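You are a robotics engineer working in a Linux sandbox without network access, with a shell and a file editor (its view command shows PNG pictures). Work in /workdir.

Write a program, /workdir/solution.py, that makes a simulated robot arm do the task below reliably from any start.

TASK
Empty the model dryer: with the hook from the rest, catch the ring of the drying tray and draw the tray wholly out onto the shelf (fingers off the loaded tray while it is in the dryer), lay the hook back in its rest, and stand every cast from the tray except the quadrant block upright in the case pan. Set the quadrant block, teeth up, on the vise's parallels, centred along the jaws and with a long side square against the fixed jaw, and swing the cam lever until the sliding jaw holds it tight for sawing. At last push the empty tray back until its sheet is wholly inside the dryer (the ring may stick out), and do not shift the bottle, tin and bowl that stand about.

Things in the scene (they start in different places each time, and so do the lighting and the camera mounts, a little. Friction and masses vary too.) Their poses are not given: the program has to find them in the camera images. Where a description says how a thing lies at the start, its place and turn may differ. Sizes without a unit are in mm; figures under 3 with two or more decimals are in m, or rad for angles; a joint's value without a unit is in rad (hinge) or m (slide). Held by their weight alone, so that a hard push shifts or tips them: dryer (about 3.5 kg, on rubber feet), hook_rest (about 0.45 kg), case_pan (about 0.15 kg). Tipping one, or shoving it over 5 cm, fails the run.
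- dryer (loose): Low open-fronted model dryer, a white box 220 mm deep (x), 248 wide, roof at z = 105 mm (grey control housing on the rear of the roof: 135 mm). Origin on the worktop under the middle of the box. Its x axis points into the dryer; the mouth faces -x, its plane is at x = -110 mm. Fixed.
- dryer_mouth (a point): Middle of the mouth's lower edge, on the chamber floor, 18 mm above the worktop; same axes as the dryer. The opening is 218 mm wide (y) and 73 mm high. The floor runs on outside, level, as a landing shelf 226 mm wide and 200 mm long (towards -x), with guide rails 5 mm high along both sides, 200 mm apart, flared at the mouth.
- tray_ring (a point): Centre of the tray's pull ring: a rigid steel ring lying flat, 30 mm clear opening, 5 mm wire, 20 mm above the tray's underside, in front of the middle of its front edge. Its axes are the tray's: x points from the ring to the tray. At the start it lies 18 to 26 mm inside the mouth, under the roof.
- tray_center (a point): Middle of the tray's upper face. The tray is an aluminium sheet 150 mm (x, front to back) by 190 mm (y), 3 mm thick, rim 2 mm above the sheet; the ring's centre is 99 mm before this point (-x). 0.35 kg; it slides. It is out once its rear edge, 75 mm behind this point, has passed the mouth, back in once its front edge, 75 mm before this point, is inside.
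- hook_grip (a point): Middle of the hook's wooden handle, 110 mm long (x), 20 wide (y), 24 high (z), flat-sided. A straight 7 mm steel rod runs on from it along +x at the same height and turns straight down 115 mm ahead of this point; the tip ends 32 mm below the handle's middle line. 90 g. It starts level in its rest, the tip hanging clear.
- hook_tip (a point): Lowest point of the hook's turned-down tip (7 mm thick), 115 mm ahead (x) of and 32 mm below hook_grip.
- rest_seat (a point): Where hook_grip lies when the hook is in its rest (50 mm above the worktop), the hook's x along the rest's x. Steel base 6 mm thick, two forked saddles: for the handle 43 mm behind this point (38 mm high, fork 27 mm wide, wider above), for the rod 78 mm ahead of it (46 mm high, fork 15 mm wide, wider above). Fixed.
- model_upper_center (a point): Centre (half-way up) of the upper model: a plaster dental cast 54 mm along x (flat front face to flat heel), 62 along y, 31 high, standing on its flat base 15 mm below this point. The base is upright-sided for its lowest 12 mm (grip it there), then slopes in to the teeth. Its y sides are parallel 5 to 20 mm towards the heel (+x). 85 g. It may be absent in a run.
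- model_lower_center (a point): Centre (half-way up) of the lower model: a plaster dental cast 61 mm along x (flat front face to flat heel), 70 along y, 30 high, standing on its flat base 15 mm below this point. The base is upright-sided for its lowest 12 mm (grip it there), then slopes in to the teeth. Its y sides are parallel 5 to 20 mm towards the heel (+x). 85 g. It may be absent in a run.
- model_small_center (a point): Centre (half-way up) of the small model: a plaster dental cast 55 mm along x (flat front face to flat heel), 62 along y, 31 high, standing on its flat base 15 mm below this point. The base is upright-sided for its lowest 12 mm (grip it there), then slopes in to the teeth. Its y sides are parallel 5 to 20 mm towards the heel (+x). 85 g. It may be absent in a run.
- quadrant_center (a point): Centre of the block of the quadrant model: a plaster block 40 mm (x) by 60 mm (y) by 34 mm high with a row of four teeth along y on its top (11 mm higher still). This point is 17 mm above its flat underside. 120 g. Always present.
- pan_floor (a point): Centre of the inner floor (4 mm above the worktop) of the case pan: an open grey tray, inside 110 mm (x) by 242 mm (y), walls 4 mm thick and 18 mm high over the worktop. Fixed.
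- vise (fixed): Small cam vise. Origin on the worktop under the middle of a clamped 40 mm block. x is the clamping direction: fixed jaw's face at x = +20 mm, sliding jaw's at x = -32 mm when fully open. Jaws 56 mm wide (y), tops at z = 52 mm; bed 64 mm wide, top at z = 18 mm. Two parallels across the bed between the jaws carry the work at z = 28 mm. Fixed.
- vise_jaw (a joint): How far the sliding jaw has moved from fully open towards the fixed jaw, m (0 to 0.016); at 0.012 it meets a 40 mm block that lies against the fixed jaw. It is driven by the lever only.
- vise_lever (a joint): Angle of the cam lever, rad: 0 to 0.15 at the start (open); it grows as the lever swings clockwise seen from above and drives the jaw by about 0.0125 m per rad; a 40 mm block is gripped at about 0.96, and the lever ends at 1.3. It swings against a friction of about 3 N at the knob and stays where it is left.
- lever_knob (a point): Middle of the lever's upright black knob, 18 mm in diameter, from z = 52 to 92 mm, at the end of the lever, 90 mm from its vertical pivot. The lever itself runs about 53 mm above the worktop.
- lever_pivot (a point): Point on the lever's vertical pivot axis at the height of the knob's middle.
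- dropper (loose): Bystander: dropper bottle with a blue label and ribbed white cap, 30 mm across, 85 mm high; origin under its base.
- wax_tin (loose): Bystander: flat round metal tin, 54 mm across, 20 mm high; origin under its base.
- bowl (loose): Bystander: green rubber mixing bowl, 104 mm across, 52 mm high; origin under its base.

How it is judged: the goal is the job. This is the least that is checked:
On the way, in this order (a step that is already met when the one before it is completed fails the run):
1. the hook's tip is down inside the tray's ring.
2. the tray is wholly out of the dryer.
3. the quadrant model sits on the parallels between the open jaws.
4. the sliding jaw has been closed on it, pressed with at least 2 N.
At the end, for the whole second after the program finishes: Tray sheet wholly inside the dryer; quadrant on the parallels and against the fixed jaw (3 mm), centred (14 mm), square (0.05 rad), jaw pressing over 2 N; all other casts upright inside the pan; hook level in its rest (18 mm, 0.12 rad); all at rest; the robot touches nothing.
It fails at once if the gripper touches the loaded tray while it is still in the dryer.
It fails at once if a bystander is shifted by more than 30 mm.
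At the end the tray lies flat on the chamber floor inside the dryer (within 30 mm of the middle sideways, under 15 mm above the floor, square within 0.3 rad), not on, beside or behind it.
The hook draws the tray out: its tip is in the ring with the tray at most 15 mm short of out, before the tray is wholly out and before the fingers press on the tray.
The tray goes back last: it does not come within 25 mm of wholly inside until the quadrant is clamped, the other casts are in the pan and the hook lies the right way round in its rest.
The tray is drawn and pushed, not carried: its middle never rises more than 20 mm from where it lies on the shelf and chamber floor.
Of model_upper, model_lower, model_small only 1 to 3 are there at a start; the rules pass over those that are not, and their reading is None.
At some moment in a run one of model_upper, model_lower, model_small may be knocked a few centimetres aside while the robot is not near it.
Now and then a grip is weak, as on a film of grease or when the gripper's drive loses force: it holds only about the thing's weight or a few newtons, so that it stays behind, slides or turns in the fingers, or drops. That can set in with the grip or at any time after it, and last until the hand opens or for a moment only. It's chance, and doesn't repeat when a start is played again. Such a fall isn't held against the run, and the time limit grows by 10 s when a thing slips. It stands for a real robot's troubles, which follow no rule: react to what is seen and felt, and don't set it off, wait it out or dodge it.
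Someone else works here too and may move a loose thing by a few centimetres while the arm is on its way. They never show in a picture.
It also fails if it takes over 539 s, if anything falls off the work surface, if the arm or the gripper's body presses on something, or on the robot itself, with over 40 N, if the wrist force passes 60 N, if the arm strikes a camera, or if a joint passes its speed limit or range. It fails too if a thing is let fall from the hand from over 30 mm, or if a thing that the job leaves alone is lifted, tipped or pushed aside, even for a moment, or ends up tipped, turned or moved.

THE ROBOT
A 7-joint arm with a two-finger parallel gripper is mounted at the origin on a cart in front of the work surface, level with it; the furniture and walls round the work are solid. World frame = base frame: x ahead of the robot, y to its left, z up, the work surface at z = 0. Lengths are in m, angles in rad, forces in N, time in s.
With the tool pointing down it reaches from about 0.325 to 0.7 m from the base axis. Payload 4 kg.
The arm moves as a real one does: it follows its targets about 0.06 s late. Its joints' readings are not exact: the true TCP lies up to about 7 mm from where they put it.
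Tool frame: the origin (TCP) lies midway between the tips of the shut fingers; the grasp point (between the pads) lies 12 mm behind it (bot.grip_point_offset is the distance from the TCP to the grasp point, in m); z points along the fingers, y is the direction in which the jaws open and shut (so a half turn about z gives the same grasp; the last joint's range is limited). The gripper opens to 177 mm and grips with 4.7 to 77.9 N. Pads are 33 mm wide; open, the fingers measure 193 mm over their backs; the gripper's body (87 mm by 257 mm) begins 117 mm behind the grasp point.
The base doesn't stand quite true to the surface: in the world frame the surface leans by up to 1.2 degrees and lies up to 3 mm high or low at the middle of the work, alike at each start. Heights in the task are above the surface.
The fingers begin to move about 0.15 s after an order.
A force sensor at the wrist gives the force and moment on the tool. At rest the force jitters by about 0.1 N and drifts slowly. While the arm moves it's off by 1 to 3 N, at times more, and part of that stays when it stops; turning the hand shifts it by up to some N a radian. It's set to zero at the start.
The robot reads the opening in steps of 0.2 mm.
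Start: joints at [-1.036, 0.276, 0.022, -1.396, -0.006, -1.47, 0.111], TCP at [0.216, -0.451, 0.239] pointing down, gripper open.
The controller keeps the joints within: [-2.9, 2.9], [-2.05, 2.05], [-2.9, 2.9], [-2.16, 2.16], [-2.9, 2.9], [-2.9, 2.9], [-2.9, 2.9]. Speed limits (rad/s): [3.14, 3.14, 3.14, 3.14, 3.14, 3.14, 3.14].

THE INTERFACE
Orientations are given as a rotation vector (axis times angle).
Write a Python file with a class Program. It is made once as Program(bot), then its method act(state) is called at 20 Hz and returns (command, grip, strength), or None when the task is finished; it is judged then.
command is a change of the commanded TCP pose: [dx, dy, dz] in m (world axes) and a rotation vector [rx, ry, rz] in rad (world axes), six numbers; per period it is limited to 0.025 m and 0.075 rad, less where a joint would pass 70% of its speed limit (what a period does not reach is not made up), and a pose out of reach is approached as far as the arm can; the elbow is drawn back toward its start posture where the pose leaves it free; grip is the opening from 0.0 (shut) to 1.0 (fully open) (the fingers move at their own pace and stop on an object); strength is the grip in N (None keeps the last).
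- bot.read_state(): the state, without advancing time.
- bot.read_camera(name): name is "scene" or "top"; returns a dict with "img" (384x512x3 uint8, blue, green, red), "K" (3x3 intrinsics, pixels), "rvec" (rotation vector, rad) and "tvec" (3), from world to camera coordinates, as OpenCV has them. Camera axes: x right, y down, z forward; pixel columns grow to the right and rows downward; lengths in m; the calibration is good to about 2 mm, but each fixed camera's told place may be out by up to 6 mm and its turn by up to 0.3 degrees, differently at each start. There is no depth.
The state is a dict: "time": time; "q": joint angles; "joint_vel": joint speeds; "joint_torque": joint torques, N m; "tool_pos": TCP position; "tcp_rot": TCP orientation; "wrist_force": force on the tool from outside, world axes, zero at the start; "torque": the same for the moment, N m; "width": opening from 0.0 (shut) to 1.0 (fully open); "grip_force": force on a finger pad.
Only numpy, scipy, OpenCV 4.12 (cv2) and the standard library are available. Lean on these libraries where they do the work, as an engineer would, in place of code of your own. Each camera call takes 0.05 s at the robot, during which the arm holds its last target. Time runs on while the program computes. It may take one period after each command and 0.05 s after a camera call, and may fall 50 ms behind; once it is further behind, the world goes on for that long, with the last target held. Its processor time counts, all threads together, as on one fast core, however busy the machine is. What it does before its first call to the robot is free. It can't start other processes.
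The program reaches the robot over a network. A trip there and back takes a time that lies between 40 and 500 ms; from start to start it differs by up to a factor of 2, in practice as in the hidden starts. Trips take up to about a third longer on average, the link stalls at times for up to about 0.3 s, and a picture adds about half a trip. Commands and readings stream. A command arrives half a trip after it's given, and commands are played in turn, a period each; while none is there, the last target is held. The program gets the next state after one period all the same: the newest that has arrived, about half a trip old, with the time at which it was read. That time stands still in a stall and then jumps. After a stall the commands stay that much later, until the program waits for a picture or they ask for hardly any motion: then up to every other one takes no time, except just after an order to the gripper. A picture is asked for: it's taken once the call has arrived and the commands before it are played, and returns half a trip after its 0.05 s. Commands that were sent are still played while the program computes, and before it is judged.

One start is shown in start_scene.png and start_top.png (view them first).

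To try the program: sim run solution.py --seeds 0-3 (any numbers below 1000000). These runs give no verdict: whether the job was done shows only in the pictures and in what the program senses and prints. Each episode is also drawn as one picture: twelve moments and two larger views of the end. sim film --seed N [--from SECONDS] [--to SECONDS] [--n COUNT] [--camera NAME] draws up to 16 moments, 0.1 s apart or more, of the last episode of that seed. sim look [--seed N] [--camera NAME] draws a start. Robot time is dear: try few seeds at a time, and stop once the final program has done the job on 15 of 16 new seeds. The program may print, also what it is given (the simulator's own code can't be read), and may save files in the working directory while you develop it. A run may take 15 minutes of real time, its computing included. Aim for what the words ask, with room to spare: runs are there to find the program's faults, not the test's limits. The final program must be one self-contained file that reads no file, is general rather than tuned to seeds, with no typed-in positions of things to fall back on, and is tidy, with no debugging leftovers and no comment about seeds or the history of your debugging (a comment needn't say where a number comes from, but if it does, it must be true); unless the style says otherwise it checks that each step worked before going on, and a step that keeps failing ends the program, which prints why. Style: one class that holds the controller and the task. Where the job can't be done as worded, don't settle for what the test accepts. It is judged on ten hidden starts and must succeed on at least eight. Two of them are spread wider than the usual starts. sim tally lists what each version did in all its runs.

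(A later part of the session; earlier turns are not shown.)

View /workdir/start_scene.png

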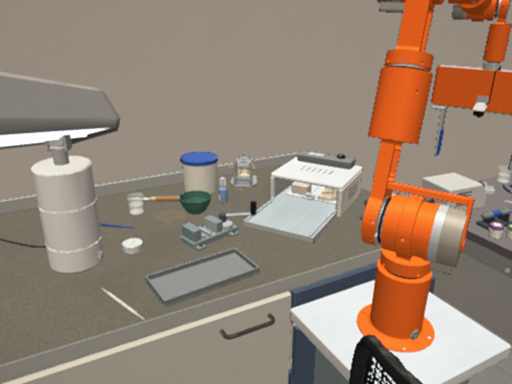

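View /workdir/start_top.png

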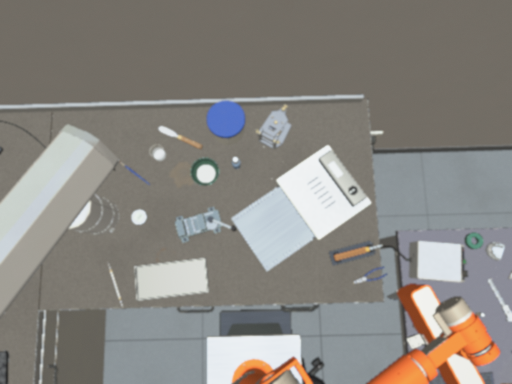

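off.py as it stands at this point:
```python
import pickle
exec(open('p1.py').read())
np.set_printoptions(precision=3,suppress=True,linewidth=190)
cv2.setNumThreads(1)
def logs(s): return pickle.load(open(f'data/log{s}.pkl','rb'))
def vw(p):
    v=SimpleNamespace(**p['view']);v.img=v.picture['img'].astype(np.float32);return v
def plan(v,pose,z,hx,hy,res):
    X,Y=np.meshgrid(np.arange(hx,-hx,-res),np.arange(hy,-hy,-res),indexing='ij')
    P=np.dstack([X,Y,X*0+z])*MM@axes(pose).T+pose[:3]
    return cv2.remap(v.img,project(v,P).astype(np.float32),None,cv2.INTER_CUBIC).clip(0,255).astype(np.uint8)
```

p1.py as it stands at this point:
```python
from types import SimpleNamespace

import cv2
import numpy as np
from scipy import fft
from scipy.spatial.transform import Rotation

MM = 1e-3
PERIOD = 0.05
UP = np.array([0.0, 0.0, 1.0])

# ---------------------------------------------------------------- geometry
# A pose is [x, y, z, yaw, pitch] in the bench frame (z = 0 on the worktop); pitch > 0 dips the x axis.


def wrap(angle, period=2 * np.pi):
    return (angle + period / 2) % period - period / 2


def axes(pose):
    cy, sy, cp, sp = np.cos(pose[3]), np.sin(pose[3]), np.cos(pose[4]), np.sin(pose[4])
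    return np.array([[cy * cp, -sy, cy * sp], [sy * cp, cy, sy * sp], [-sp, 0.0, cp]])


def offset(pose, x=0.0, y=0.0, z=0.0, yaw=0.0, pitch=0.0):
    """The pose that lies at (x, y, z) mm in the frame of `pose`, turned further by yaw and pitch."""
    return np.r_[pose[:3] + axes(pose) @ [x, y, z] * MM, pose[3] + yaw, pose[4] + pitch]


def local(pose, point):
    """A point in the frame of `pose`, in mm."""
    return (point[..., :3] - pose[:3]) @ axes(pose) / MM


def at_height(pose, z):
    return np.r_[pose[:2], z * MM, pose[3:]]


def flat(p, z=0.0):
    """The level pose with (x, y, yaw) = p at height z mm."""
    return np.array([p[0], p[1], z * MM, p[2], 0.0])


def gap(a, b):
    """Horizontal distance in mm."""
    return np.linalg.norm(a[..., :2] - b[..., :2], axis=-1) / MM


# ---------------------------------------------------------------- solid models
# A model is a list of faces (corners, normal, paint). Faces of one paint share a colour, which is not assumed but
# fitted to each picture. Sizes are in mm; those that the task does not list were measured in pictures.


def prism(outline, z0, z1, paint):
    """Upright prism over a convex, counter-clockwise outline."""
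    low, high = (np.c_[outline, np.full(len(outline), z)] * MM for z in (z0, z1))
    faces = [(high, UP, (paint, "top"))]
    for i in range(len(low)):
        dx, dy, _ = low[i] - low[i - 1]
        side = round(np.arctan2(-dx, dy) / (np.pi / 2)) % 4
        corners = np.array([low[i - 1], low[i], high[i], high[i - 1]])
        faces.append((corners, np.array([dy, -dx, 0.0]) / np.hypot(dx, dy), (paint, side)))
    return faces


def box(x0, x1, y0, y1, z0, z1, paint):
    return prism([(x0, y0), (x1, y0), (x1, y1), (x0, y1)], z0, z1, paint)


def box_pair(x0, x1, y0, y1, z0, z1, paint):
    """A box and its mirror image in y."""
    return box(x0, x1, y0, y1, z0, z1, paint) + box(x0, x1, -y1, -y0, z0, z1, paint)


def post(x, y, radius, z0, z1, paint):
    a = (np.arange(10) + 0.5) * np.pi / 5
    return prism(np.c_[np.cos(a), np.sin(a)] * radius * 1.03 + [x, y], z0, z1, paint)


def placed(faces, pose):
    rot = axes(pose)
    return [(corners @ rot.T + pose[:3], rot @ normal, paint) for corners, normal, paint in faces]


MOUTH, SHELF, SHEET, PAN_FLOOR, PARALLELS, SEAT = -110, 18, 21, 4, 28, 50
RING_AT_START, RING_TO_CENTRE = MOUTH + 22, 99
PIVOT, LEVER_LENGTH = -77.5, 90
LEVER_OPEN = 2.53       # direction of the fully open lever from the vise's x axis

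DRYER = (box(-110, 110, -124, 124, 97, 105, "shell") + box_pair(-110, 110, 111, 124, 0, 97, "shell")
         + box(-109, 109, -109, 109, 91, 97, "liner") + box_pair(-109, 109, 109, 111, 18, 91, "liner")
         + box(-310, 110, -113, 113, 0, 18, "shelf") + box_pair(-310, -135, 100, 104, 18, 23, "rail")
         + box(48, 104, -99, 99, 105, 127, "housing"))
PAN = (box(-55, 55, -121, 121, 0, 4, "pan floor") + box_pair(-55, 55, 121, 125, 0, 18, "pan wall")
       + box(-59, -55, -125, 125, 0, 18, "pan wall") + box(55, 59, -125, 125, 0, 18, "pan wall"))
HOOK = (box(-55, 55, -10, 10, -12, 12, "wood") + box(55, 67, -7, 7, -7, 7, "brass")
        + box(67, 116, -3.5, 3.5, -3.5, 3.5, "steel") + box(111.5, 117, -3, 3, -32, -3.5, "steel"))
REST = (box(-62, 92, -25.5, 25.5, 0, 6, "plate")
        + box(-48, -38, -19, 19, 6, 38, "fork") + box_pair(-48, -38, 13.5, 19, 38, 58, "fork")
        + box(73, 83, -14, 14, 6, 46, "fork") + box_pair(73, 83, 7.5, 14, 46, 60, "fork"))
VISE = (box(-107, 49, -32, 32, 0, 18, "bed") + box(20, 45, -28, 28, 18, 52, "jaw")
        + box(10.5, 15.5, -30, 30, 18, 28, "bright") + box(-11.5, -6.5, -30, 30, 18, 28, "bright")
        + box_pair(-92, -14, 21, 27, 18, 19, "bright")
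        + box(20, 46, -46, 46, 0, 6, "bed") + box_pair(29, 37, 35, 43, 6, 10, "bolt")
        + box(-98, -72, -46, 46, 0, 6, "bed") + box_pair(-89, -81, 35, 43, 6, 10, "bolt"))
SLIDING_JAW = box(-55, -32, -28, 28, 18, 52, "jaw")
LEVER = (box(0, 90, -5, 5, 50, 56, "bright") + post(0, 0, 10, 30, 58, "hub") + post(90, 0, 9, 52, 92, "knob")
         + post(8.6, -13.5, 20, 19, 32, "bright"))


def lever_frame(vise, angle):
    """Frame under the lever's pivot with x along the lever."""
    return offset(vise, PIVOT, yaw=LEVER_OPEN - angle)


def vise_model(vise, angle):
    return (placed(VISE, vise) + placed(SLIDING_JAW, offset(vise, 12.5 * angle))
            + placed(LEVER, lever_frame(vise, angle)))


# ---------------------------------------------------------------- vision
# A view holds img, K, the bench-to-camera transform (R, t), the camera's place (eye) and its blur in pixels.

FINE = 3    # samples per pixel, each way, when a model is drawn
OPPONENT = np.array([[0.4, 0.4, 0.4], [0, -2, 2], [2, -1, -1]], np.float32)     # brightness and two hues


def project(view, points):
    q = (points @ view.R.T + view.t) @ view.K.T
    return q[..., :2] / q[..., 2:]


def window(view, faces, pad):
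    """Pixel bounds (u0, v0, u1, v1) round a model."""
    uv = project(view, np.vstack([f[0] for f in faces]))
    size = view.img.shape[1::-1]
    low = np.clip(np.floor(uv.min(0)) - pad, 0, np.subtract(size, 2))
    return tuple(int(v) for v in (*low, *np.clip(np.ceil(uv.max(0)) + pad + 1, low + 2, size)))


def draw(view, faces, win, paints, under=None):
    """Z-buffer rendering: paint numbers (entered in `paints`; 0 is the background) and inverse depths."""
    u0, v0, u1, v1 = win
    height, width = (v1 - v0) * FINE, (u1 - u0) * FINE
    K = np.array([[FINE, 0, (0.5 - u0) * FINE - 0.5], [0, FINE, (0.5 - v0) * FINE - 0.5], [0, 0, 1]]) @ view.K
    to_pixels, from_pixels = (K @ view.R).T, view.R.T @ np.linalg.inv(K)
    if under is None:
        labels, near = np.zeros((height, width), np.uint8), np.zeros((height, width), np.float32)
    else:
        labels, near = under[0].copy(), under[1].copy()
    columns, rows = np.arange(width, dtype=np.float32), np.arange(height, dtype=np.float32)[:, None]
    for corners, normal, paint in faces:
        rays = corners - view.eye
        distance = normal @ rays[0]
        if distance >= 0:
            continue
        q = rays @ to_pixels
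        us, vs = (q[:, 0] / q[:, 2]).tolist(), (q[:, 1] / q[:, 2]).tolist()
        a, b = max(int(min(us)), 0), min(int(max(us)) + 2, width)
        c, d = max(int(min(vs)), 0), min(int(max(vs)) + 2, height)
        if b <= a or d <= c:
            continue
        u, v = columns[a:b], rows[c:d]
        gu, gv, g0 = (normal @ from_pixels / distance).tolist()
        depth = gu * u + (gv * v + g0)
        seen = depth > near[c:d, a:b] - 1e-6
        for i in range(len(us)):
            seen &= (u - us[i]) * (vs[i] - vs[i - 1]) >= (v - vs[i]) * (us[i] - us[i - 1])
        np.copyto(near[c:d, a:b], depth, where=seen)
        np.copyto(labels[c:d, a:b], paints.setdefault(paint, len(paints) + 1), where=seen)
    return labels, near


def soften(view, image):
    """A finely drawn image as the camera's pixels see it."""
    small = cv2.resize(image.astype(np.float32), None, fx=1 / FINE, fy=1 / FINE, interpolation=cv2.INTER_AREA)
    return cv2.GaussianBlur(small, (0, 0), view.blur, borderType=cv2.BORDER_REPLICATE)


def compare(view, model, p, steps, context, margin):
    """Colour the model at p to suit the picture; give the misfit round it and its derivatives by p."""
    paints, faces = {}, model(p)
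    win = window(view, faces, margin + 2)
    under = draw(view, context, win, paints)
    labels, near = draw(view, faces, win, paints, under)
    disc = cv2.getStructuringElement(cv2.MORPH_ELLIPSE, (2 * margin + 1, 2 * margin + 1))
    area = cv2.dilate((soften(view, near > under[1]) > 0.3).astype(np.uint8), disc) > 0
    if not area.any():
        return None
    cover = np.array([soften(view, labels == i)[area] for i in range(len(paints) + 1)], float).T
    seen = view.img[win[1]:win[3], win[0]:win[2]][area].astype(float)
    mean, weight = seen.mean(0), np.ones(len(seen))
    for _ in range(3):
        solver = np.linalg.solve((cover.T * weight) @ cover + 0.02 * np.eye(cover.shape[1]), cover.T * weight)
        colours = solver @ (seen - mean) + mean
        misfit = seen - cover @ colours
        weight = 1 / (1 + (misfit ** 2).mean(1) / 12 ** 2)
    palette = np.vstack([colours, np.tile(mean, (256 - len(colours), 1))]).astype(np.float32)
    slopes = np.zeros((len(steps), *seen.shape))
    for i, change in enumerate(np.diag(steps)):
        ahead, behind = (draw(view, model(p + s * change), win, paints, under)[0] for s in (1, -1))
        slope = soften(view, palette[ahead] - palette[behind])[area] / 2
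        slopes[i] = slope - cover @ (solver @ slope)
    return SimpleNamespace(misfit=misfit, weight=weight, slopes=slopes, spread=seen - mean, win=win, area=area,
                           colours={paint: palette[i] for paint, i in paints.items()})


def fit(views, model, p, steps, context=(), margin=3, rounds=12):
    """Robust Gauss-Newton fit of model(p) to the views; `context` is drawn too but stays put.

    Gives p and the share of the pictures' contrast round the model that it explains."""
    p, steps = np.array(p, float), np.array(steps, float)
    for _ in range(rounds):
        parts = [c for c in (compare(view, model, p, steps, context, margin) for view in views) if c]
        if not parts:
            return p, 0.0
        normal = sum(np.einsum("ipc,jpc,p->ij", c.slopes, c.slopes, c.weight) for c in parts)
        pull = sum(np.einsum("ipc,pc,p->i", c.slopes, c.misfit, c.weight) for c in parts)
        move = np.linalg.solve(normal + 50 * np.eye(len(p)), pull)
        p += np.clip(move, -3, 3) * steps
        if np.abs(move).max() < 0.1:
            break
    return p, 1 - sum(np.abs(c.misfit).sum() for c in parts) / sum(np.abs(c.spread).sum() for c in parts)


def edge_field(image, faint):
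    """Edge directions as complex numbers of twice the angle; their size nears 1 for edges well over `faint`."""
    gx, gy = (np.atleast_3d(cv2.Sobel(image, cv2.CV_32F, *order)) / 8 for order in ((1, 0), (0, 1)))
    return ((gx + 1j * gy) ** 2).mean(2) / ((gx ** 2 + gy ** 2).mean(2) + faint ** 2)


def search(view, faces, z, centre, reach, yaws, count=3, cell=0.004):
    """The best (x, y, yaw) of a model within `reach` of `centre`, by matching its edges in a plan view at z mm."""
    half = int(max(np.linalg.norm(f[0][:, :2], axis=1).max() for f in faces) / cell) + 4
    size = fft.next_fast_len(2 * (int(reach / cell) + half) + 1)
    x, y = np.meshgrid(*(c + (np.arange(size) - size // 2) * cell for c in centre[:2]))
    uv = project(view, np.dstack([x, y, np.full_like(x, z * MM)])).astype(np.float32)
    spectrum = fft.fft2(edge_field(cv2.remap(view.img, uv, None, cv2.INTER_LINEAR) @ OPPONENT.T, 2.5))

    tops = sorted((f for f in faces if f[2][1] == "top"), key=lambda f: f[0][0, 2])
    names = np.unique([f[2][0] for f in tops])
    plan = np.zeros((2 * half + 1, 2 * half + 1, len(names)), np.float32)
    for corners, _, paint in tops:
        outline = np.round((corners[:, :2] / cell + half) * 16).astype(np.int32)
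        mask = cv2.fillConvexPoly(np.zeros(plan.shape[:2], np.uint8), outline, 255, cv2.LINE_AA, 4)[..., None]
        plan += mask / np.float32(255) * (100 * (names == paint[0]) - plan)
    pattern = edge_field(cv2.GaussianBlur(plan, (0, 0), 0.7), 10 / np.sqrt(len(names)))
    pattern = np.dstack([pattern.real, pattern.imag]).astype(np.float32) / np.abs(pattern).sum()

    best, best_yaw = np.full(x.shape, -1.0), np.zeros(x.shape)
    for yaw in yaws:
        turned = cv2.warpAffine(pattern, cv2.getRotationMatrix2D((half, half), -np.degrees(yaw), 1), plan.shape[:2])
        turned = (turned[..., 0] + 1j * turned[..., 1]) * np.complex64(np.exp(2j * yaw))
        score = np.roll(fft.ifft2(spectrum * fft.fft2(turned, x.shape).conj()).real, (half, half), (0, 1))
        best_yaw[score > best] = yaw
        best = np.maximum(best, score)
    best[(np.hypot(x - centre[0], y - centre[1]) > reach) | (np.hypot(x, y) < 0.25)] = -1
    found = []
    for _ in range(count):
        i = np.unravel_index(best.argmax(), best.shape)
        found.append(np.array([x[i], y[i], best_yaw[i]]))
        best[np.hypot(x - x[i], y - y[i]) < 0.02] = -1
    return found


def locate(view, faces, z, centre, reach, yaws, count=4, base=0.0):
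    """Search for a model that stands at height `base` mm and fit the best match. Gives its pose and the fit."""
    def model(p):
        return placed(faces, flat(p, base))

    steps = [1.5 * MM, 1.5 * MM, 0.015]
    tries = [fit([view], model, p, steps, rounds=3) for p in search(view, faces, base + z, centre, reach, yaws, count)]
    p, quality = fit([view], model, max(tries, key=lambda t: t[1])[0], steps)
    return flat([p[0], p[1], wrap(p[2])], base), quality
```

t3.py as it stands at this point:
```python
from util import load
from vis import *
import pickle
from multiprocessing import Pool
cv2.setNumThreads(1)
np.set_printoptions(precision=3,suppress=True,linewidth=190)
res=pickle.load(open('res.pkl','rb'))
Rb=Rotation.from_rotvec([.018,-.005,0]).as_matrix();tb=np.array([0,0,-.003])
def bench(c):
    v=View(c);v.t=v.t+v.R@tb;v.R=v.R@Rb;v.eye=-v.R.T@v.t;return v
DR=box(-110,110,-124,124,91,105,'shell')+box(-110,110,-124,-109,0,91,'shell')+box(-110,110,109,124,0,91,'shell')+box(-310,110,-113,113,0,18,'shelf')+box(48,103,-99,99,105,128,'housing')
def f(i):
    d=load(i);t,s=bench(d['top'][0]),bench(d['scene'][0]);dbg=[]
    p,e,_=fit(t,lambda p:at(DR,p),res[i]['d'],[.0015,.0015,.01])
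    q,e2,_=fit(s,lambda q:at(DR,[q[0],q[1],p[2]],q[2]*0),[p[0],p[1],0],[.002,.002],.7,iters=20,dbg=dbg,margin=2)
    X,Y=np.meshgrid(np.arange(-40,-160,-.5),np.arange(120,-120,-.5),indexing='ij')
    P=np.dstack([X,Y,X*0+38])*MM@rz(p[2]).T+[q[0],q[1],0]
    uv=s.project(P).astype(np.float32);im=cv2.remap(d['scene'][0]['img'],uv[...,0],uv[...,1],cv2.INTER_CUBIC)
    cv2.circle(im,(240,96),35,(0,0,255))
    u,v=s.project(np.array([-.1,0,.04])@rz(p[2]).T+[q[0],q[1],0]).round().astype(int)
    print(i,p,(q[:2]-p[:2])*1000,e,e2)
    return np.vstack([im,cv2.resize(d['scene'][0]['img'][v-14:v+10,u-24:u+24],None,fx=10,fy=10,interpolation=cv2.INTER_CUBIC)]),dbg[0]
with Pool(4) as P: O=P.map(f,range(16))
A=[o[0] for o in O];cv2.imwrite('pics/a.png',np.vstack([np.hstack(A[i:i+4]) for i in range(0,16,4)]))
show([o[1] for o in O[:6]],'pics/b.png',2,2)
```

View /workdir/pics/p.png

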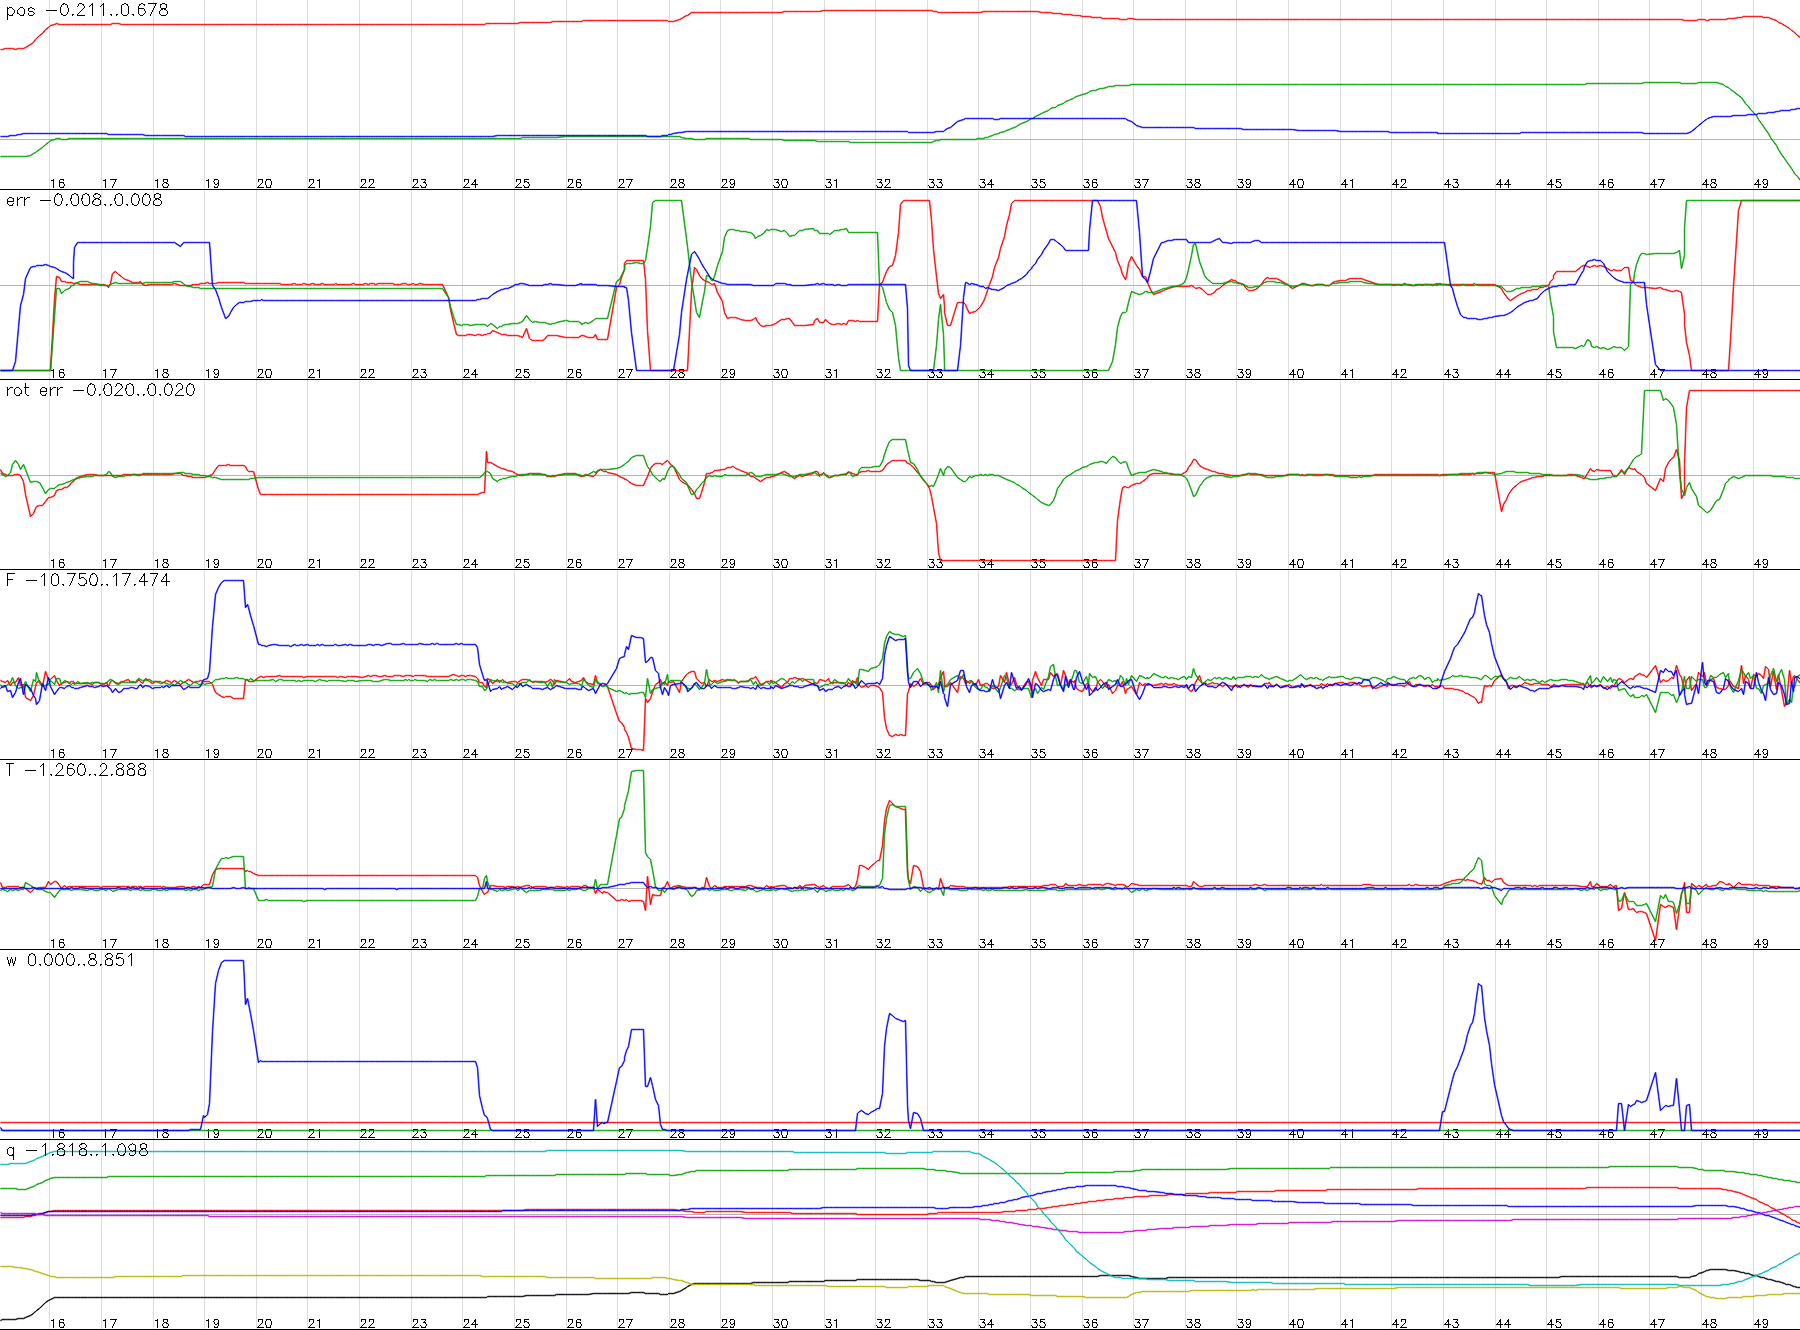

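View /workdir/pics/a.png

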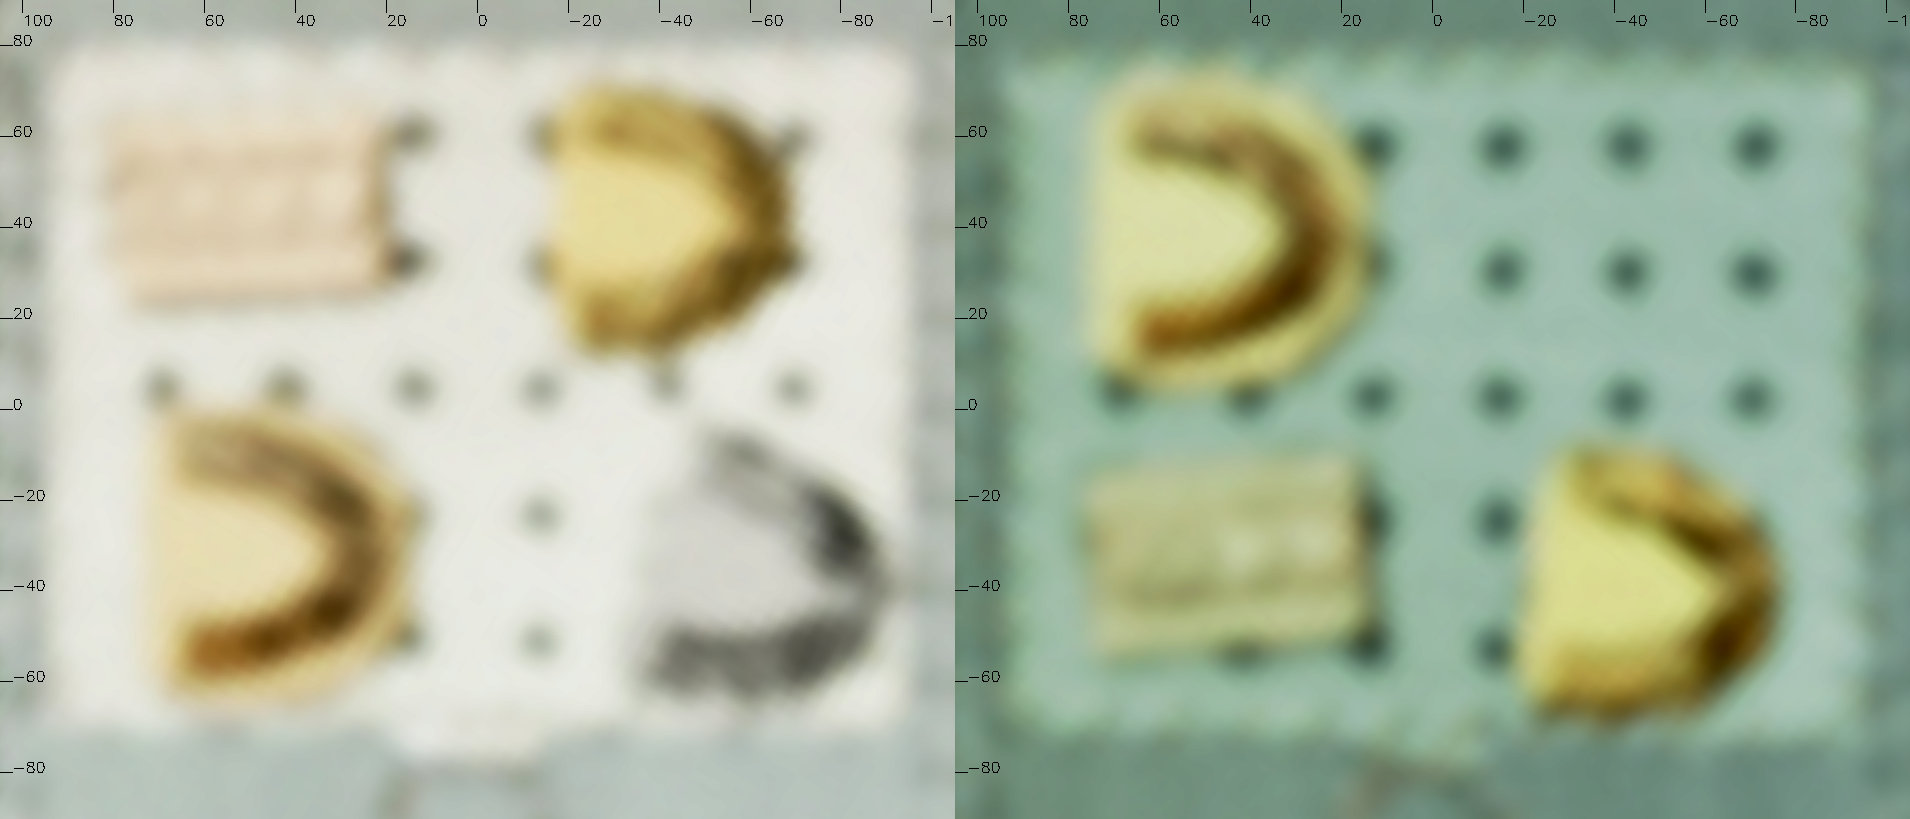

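```bash
cd /workdir; python3 - <<'E'
from off import *
L,P=logs(1)
for a,b,d in((13.5,14.6,[-.81,-.585]),(26.2,27.4,[.81,.585]),(31.3,32.4,[.585,-.81]),(46.0,47.0,[-.22,.975])):
    print()
    for l in L:
        if a<l['time']<b: print('%.2f pos %.2f z %.2f F %.1f T %.2f pad %.1f'%(l['time'],l['tool_pos'][:2]@d*1000,l['tool_pos'][2]*1000,l['wrist_force'][:2]@d,np.hypot(*l['torque'][:2]),l['grip_force']))
E
```

```text

13.51 pos -335.49 z 17.55 F -1.0 T 0.06 pad 0.0
13.56 pos -334.03 z 17.49 F -0.5 T 0.05 pad 0.0
13.61 pos -332.80 z 17.51 F -0.6 T 0.07 pad 0.0
13.67 pos -331.43 z 17.58 F -1.0 T 0.02 pad 0.0
13.72 pos -331.11 z 17.60 F -0.4 T 0.04 pad 0.0
13.77 pos -331.23 z 17.60 F -1.2 T 0.05 pad 0.0
13.82 pos -331.37 z 17.62 F -1.3 T 0.07 pad 0.0
13.88 pos -331.24 z 17.60 F -1.0 T 0.06 pad 0.0
13.93 pos -331.10 z 17.65 F -0.9 T 0.06 pad 0.0
13.98 pos -330.96 z 17.63 F -0.9 T 0.05 pad 0.0
14.03 pos -330.85 z 17.66 F -1.0 T 0.05 pad 0.0
14.07 pos -330.72 z 17.66 F -1.0 T 0.06 pad 0.0
14.12 pos -330.56 z 17.67 F -1.2 T 0.07 pad 0.0
14.18 pos -330.07 z 17.55 F -2.0 T 0.36 pad 0.7
14.22 pos -329.96 z 17.63 F -3.0 T 0.74 pad 1.3
14.27 pos -329.91 z 17.67 F -5.3 T 1.26 pad 2.1
14.32 pos -329.83 z 17.73 F -7.4 T 1.90 pad 3.3
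14.38 pos -329.83 z 17.77 F -7.8 T 2.04 pad 3.5
14.43 pos -329.80 z 17.76 F -8.0 T 2.03 pad 3.5
14.47 pos -329.83 z 17.76 F -8.0 T 2.06 pad 3.6
14.53 pos -329.80 z 17.76 F -8.1 T 2.10 pad 3.7
14.58 pos -329.81 z 17.77 F -8.3 T 2.14 pad 3.7

26.24 pos 509.35 z 19.49 F 0.7 T 0.04 pad 0.0
26.29 pos 510.06 z 19.55 F 0.6 T 0.03 pad 0.0
26.30 pos 510.25 z 19.55 F 0.5 T 0.04 pad 0.0
26.33 pos 511.00 z 19.53 F 1.5 T 0.09 pad 0.0
26.38 pos 511.23 z 19.49 F 0.8 T 0.07 pad 0.0
26.43 pos 511.13 z 19.52 F 0.2 T 0.03 pad 0.0
26.52 pos 512.37 z 19.54 F -0.1 T 0.03 pad 0.0
26.57 pos 514.22 z 19.47 F 2.0 T 0.25 pad 1.6
26.61 pos 514.12 z 19.42 F 0.6 T 0.03 pad 0.2
26.66 pos 514.13 z 19.42 F 0.2 T 0.11 pad 0.3
26.71 pos 514.14 z 19.39 F -0.2 T 0.15 pad 0.4
26.73 pos 514.15 z 19.41 F -0.2 T 0.13 pad 0.4
26.78 pos 514.13 z 19.41 F -0.0 T 0.15 pad 0.4
26.80 pos 514.13 z 19.40 F -0.3 T 0.14 pad 0.4
26.80 pos 514.13 z 19.40 F -0.3 T 0.14 pad 0.4
26.98 pos 514.27 z 19.32 F -4.4 T 1.32 pad 2.5
27.03 pos 514.31 z 19.29 F -5.4 T 1.72 pad 3.3
27.08 pos 514.31 z 19.28 F -5.6 T 1.75 pad 3.3
27.13 pos 514.32 z 19.28 F -6.4 T 1.96 pad 3.6
27.14 pos 514.33 z 19.27 F -6.7 T 2.04 pad 3.8
27.17 pos 514.34 z 19.26 F -7.1 T 2.22 pad 4.1
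27.22 pos 514.35 z 19.26 F -7.9 T 2.40 pad 4.4
27.27 pos 514.38 z 19.21 F -9.2 T 2.87 pad 5.2
27.38 pos 514.38 z 19.20 F -9.4 T 2.90 pad 5.2

31.33 pos 404.12 z 39.96 F -0.2 T 0.06 pad 0.0
31.38 pos 404.13 z 39.97 F -0.0 T 0.06 pad 0.0
31.43 pos 404.05 z 39.99 F -0.4 T 0.06 pad 0.0
31.48 pos 404.59 z 40.07 F -0.6 T 0.09 pad 0.0
31.51 pos 405.64 z 40.04 F -0.5 T 0.05 pad 0.0
31.56 pos 407.23 z 40.08 F 0.1 T 0.06 pad 0.0
31.61 pos 408.40 z 40.08 F -0.3 T 0.06 pad 0.0
31.64 pos 409.30 z 40.06 F 0.7 T 0.23 pad 0.9
31.68 pos 409.30 z 40.06 F -2.1 T 0.56 pad 1.0
31.73 pos 409.32 z 40.05 F -2.2 T 0.56 pad 1.0
31.81 pos 409.30 z 40.07 F -2.1 T 0.51 pad 0.9
31.86 pos 409.27 z 40.05 F -2.0 T 0.47 pad 0.8
31.91 pos 409.30 z 40.06 F -2.3 T 0.54 pad 0.9
31.98 pos 409.31 z 40.07 F -2.4 T 0.61 pad 1.0
32.03 pos 409.33 z 40.06 F -2.7 T 0.68 pad 1.1
32.08 pos 409.31 z 40.06 F -3.0 T 0.68 pad 1.1
32.12 pos 409.36 z 40.07 F -4.3 T 1.08 pad 1.9
32.17 pos 409.46 z 40.03 F -8.8 T 2.13 pad 4.3
32.22 pos 409.48 z 40.03 F -10.8 T 2.59 pad 5.3
32.27 pos 409.48 z 40.03 F -12.2 T 2.95 pad 6.1
32.32 pos 409.47 z 40.05 F -11.9 T 2.91 pad 6.0
32.38 pos 409.48 z 40.05 F -11.6 T 2.83 pad 5.8

46.04 pos 147.57 z 38.53 F 0.5 T 0.06 pad 0.0
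46.09 pos 147.67 z 38.21 F 1.6 T 0.05 pad 0.0
46.18 pos 147.52 z 37.52 F 0.6 T 0.05 pad 0.0
46.23 pos 147.68 z 37.19 F 1.3 T 0.10 pad 0.0
46.27 pos 147.81 z 37.04 F 0.6 T 0.04 pad 0.0
46.30 pos 148.25 z 36.89 F 0.9 T 0.06 pad 0.0
46.35 pos 149.22 z 36.70 F 0.6 T 0.07 pad 0.0
46.40 pos 150.20 z 36.59 F -1.1 T 0.62 pad 1.4
46.46 pos 150.20 z 36.57 F -0.9 T 0.57 pad 1.4
46.51 pos 149.84 z 36.44 F -0.7 T 0.16 pad 0.0
46.58 pos 150.21 z 36.42 F -1.7 T 0.61 pad 1.3
46.63 pos 150.20 z 36.45 F -2.0 T 0.60 pad 1.2
46.68 pos 150.16 z 36.44 F -1.8 T 0.59 pad 1.3
46.70 pos 150.18 z 36.45 F -2.3 T 0.64 pad 1.3
46.75 pos 150.18 z 36.46 F -2.4 T 0.72 pad 1.5
46.80 pos 150.15 z 36.47 F -2.4 T 0.71 pad 1.5
46.84 pos 150.15 z 36.46 F -2.1 T 0.69 pad 1.4
46.89 pos 150.14 z 36.50 F -2.2 T 0.71 pad 1.5
46.94 pos 150.10 z 36.52 F -1.7 T 0.72 pad 1.5
```

```bash
cd /workdir; python3 - <<'E'
s=open('p1.py').read()
s=s.replace('''

def lever_frame''','''TRAY = (box(-75, 75, -95, 95, 0, 3, "tray") + box(-83, -75, -17, 17, 0, 3, "tray")
        + [box(x - 3, x + 3, y - 3, y + 3, 3, 3.1, "hole")[0] for x in range(-56, 57, 28) for y in range(-70, 71, 28)])


def mirrored(half):
    return np.array(half + [(x, -y) for x, y in reversed(half)], float)


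def cast_shape(length, width, inset, band):
    """Outline and model of a full cast: a base, and on it an arch `band` wide that stands `inset` from its edge."""
    x, y = length / 2, width / 2
    outline = mirrored([(x, y - 5), (20, y), (5, y), (-0.35 * x, 0.84 * y), (-0.75 * x, 0.55 * y), (-x, 0.22 * y)])
    line = mirrored([(x - 4, 0.95 * y), (4, y), (-0.6 * x, 0.7 * y), (-x, 0.22 * y)])
    inward = mirrored([(0.3, -1), (0.1, -1), (0.65, -0.75), (1, -0.25)]) * np.array([[-1, 1]] + [[1, 1]] * 6 + [[-1, 1]])
    outer, inner = line + inset * inward, line + (inset + band) * inward
    faces = prism(outline, 0, 12, "base")
    for i, part in enumerate(("left", "left", "front left", "front", "front right", "right", "right")):
        faces += prism(np.array([outer[i], outer[i + 1], inner[i + 1], inner[i]]), 12, 22, part)
    return SimpleNamespace(outline=outline, faces=faces, size=(length, width))


SHAPES = {"wide cast": cast_shape(61, 70, 6, 11), "narrow cast": cast_shape(54.5, 62, 1, 13),
          "quadrant": SimpleNamespace(outline=mirrored([(20, 30), (-20, 30)]), size=(40, 60),
                                      faces=box(-20, 20, -30, 30, 0, 34, "base") + box(-5, 5, -24, 24, 34, 41, "teeth"))}


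def lever_frame''')
a=s.index('    tops = sorted((f for f in faces');b=s.index('    pattern = edge_field')
s=s[:a]+"    plan = 100 * plan_of(faces, half, cell)\n"+s[b:]
s=s.replace("10 / np.sqrt(len(names))","10 / np.sqrt(plan.shape[2])")
s=s.replace('''def search(view''','''def plan_of(faces, half, cell, yaw=0.0):
    """A model seen from straight above, as one coverage map per paint."""
    tops = sorted((f for f in faces if f[2][1] == "top"), key=lambda f: f[0][0, 2])
    names = np.unique([f[2][0] for f in tops])
    labels = np.zeros((4 * (2 * half + 1),) * 2, np.uint8)
    for corners, _, paint in tops:
        outline = (corners @ axes(flat([0, 0, yaw])).T)[:, :2] * 4 / cell + 4 * half + 1.5
        cv2.fillConvexPoly(labels, np.round(outline).astype(np.int32), int(np.argmax(names == paint[0])) + 1)
    return np.dstack([cv2.resize(np.float32(labels == i + 1), None, fx=0.25, fy=0.25, interpolation=cv2.INTER_AREA)
                      for i in range(len(names))])


def plan_view(view, image, z, centre, size, cell):
    """A picture resampled on a square grid at height z mm. Gives the grid's x and y and the samples."""
    x, y = np.meshgrid(*(c + (np.arange(size) - size // 2) * cell for c in centre[:2]))
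    uv = project(view, np.dstack([x, y, np.full_like(x, z * MM)])).astype(np.float32)
    return x, y, cv2.remap(image, uv, None, cv2.INTER_LINEAR) @ OPPONENT.T


def search(view''')
a=s.index('    x, y = np.meshgrid(*(c + (np.arange(size) - size // 2) * cell for c in centre[:2]))\n    uv = project(view, np.dstack([x, y, np.full_like(x, z * MM)])).astype(np.float32)\n    spectrum');b=s.index('    plan = 100')
s=s[:a]+"    x, y, image = plan_view(view, view.img, z, centre, size, cell)\n    spectrum = fft.fft2(edge_field(image, 2.5))\n"+s[b:]
s=s.replace("    for _ in range(3):\n        solver","    for _ in range(4):\n        solver")
s+='''
def blobs(view, residue, z, centre, reach, cell=0.003):
    """Places where a plaster shape best explains what the known things leave unexplained in a picture.

    Gives (strength, point, {shape: (x, y, yaw)}), strongest first."""
    half = 16
    size = fft.next_fast_len(2 * (int(reach / cell) + half) + 1, real=True)
    x, y, image = plan_view(view, residue, z, centre, size, cell)
    spectrum = fft.rfft2(np.moveaxis(image, 2, 0))
    gains, yaws = {}, {}
    for name, shape in SHAPES.items():
        gains[name], yaws[name] = np.zeros(x.shape), np.zeros(x.shape)
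        for yaw in np.arange(0, np.pi if name == "quadrant" else 2 * np.pi, np.pi / 12):
            plan = np.moveaxis(plan_of(shape.faces, half, cell, yaw), 2, 0)
            plan /= np.sqrt((plan ** 2).sum((1, 2), keepdims=True))
            sums = fft.irfft2(spectrum * fft.rfft2(plan, x.shape).conj()[:, None], x.shape)
            gain = np.roll((sums ** 2).sum((0, 1)), (half, half), (0, 1))
            yaws[name][gain > gains[name]] = yaw
            gains[name] = np.maximum(gains[name], gain)
    best = np.max(list(gains.values()), 0) * (np.hypot(x - centre[0], y - centre[1]) < reach)
    found = []
    while len(found) < 6 and best.max() > 0:
        peak = np.unravel_index(best.argmax(), best.shape)
        distance = np.hypot(x - x[peak], y - y[peak])
        spots = {name: np.unravel_index((gain * (distance < 0.012)).argmax(), x.shape) for name, gain in gains.items()}
        found.append((np.sqrt(best[peak] / 300), np.array([x[peak], y[peak]]),
                      {name: np.array([x[i], y[i], yaws[name][i]]) for name, i in spots.items()}))
        best[distance < 0.045] = 0
    return found

'''
open('p1.py','w').write(s)
E
cat > t6.py <<'E'
from off import *
import time
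def residue(v,faces,context=()):
    c=compare(v,lambda p:faces,np.zeros(0),[],context,1);r=np.zeros_like(v.img);u0,v0,u1,v1=c.win
    r[v0:v1,u0:u1][c.area]=c.misfit;return r
ims=[]
for s in(0,1):
    L,P=logs(s);v=vw(P[-1]);d,q=locate(v,DRYER,60,[.5,0],.5,np.arange(0,6.3,.1),1)
    ctx=placed(DRYER,d);t=time.time()
    p,q=fit([v],lambda p:placed(TRAY,offset(d,p[0],p[1],18,p[2])),[-204,0,0],[1.5,1.5,.015],ctx);print(p,q,time.time()-t)
    tray=offset(d,p[0],p[1],18,p[2]);tf=placed(TRAY,tray)
    r=residue(v,tf,ctx);t=time.time()
    B=blobs(v,r,39,tray,.11);print(time.time()-t)
    u0,v0,u1,v1=window(v,tf,3);row=[128+2*r[v0:v1,u0:u1]]
    allf=[]
    for st,pt,c in B:
        o=[]
        for n,p in c.items():
            t=time.time();p2,q=fit([v],lambda p:placed(SHAPES[n].faces,flat(p,21)),p,[.0015,.0015,.05],tf+ctx,2);o.append((q,n,p2))
            print('  %.1f'%st,n,local(tray,flat(p2))[:2],round(wrap(p2[2]-tray[3]),2),round(wrap(p2[2]-p[2]),2),round(q,2),round(time.time()-t,2))
        q,n,p2=max(o,key=lambda x:x[0])
        if st>12: allf+=[(a,b,(k[0]+str(st),k[1])) for a,b,k in placed(SHAPES[n].faces,flat(p2,21))]
    r=residue(v,tf+allf,ctx);row+=[(v.img-r)[v0:v1,u0:u1],v.img[v0:v1,u0:u1],128+2*r[v0:v1,u0:u1]]
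    ims.append(cv2.resize(np.hstack(row).clip(0,255).astype(np.uint8),(1900,480),interpolation=cv2.INTER_CUBIC))
cv2.imwrite('pics/a.png',np.vstack(ims))
E
OMP_NUM_THREADS=1 python3 t6.py
```

View /workdir/pics/a.png

```text
[-199.86     0.633    0.002] 0.22425761616624085 0.16034936904907227
0.09874129295349121
  75.6 wide cast [ 35.985 -45.614] 1.57 0.01 0.78 0.04
  75.6 narrow cast [ 36.138 -44.493] 1.57 0.01 0.83 0.06
  75.6 quadrant [ 32.923 -41.159] 1.54 -0.02 0.34 0.05
  70.7 wide cast [-36.209  42.931] 1.58 0.02 0.75 0.08
  70.7 narrow cast [-36.204  44.345] 1.58 0.03 0.74 0.09
  70.7 quadrant [-38.842  40.432] 1.57 0.01 0.28 0.04
  40.2 wide cast [-42.845 -65.279] 1.32 0.02 0.74 0.06
  40.2 narrow cast [-42.629 -64.468] 1.31 0.01 0.78 0.06
  40.2 quadrant [-50.852 -71.248] 1.02 -0.01 0.33 0.07
  36.4 wide cast [-71.595  39.163] -1.57 0.01 0.54 0.17
  36.4 narrow cast [-71.074  38.544] -1.58 0.01 0.54 0.14
  36.4 quadrant [-74.177  37.892] 1.65 0.09 0.31 0.04
  36.0 wide cast [ -4.05  -36.333] -1.55 0.03 0.37 0.08
  36.0 narrow cast [  0.884 -42.909] -1.66 0.19 0.41 0.23
  36.0 quadrant [ 28.923 -38.457] 1.13 0.1 0.27 0.09
  32.5 wide cast [ 1.619 45.913] -1.54 0.05 0.42 0.24
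  32.5 narrow cast [ 0.728 40.415] -1.57 0.01 0.46 0.23
  32.5 quadrant [-0.911 33.688] 1.68 0.12 0.19 0.11
[-201.736   -0.203   -0.009] 0.3988201434728674 0.09415483474731445
0.10098004341125488
  83.3 wide cast [-44.228 -50.713] 1.47 -0.0 0.62 0.06
  83.3 narrow cast [-44.23  -49.406] 1.46 -0.01 0.72 0.06
  83.3 quadrant [-44.838 -46.059] 1.37 -0.11 0.28 0.05
  82.6 wide cast [35.066 44.809] 1.6 0.13 0.73 0.1
  82.6 narrow cast [34.493 46.526] 1.58 0.11 0.7 0.11
  82.6 quadrant [28.937 39.21 ] 1.32 -0.15 0.22 0.1
  52.3 wide cast [-5.18  46.008] -1.53 0.13 0.34 0.23
  52.3 narrow cast [-0.203 40.848] -1.56 0.11 0.4 0.23
  52.3 quadrant [-3.107 50.91 ] 1.38 -0.1 0.08 0.11
  37.4 wide cast [-68.582 -38.397] -1.48 0.18 0.44 0.22
  37.4 narrow cast [-73.517 -35.548] -1.71 0.22 0.56 0.23
  37.4 quadrant [-85.121 -34.152] 0.22 -0.73 0.53 0.1
  35.6 wide cast [-10.672 -42.996] -1.32 0.09 0.34 0.16
  35.6 narrow cast [ -3.5   -43.217] -1.5 -0.09 0.49 0.14
  35.6 quadrant [-18.484 -36.96 ] 1.78 -0.22 0.2 0.11
  33.5 wide cast [68.352 49.222] -1.35 0.06 0.44 0.24
  33.5 narrow cast [52.558 62.611] -3.01 0.23 0.5 0.23
  33.5 quadrant [59.56  44.551] 2.45 0.45 0.28 0.1
```

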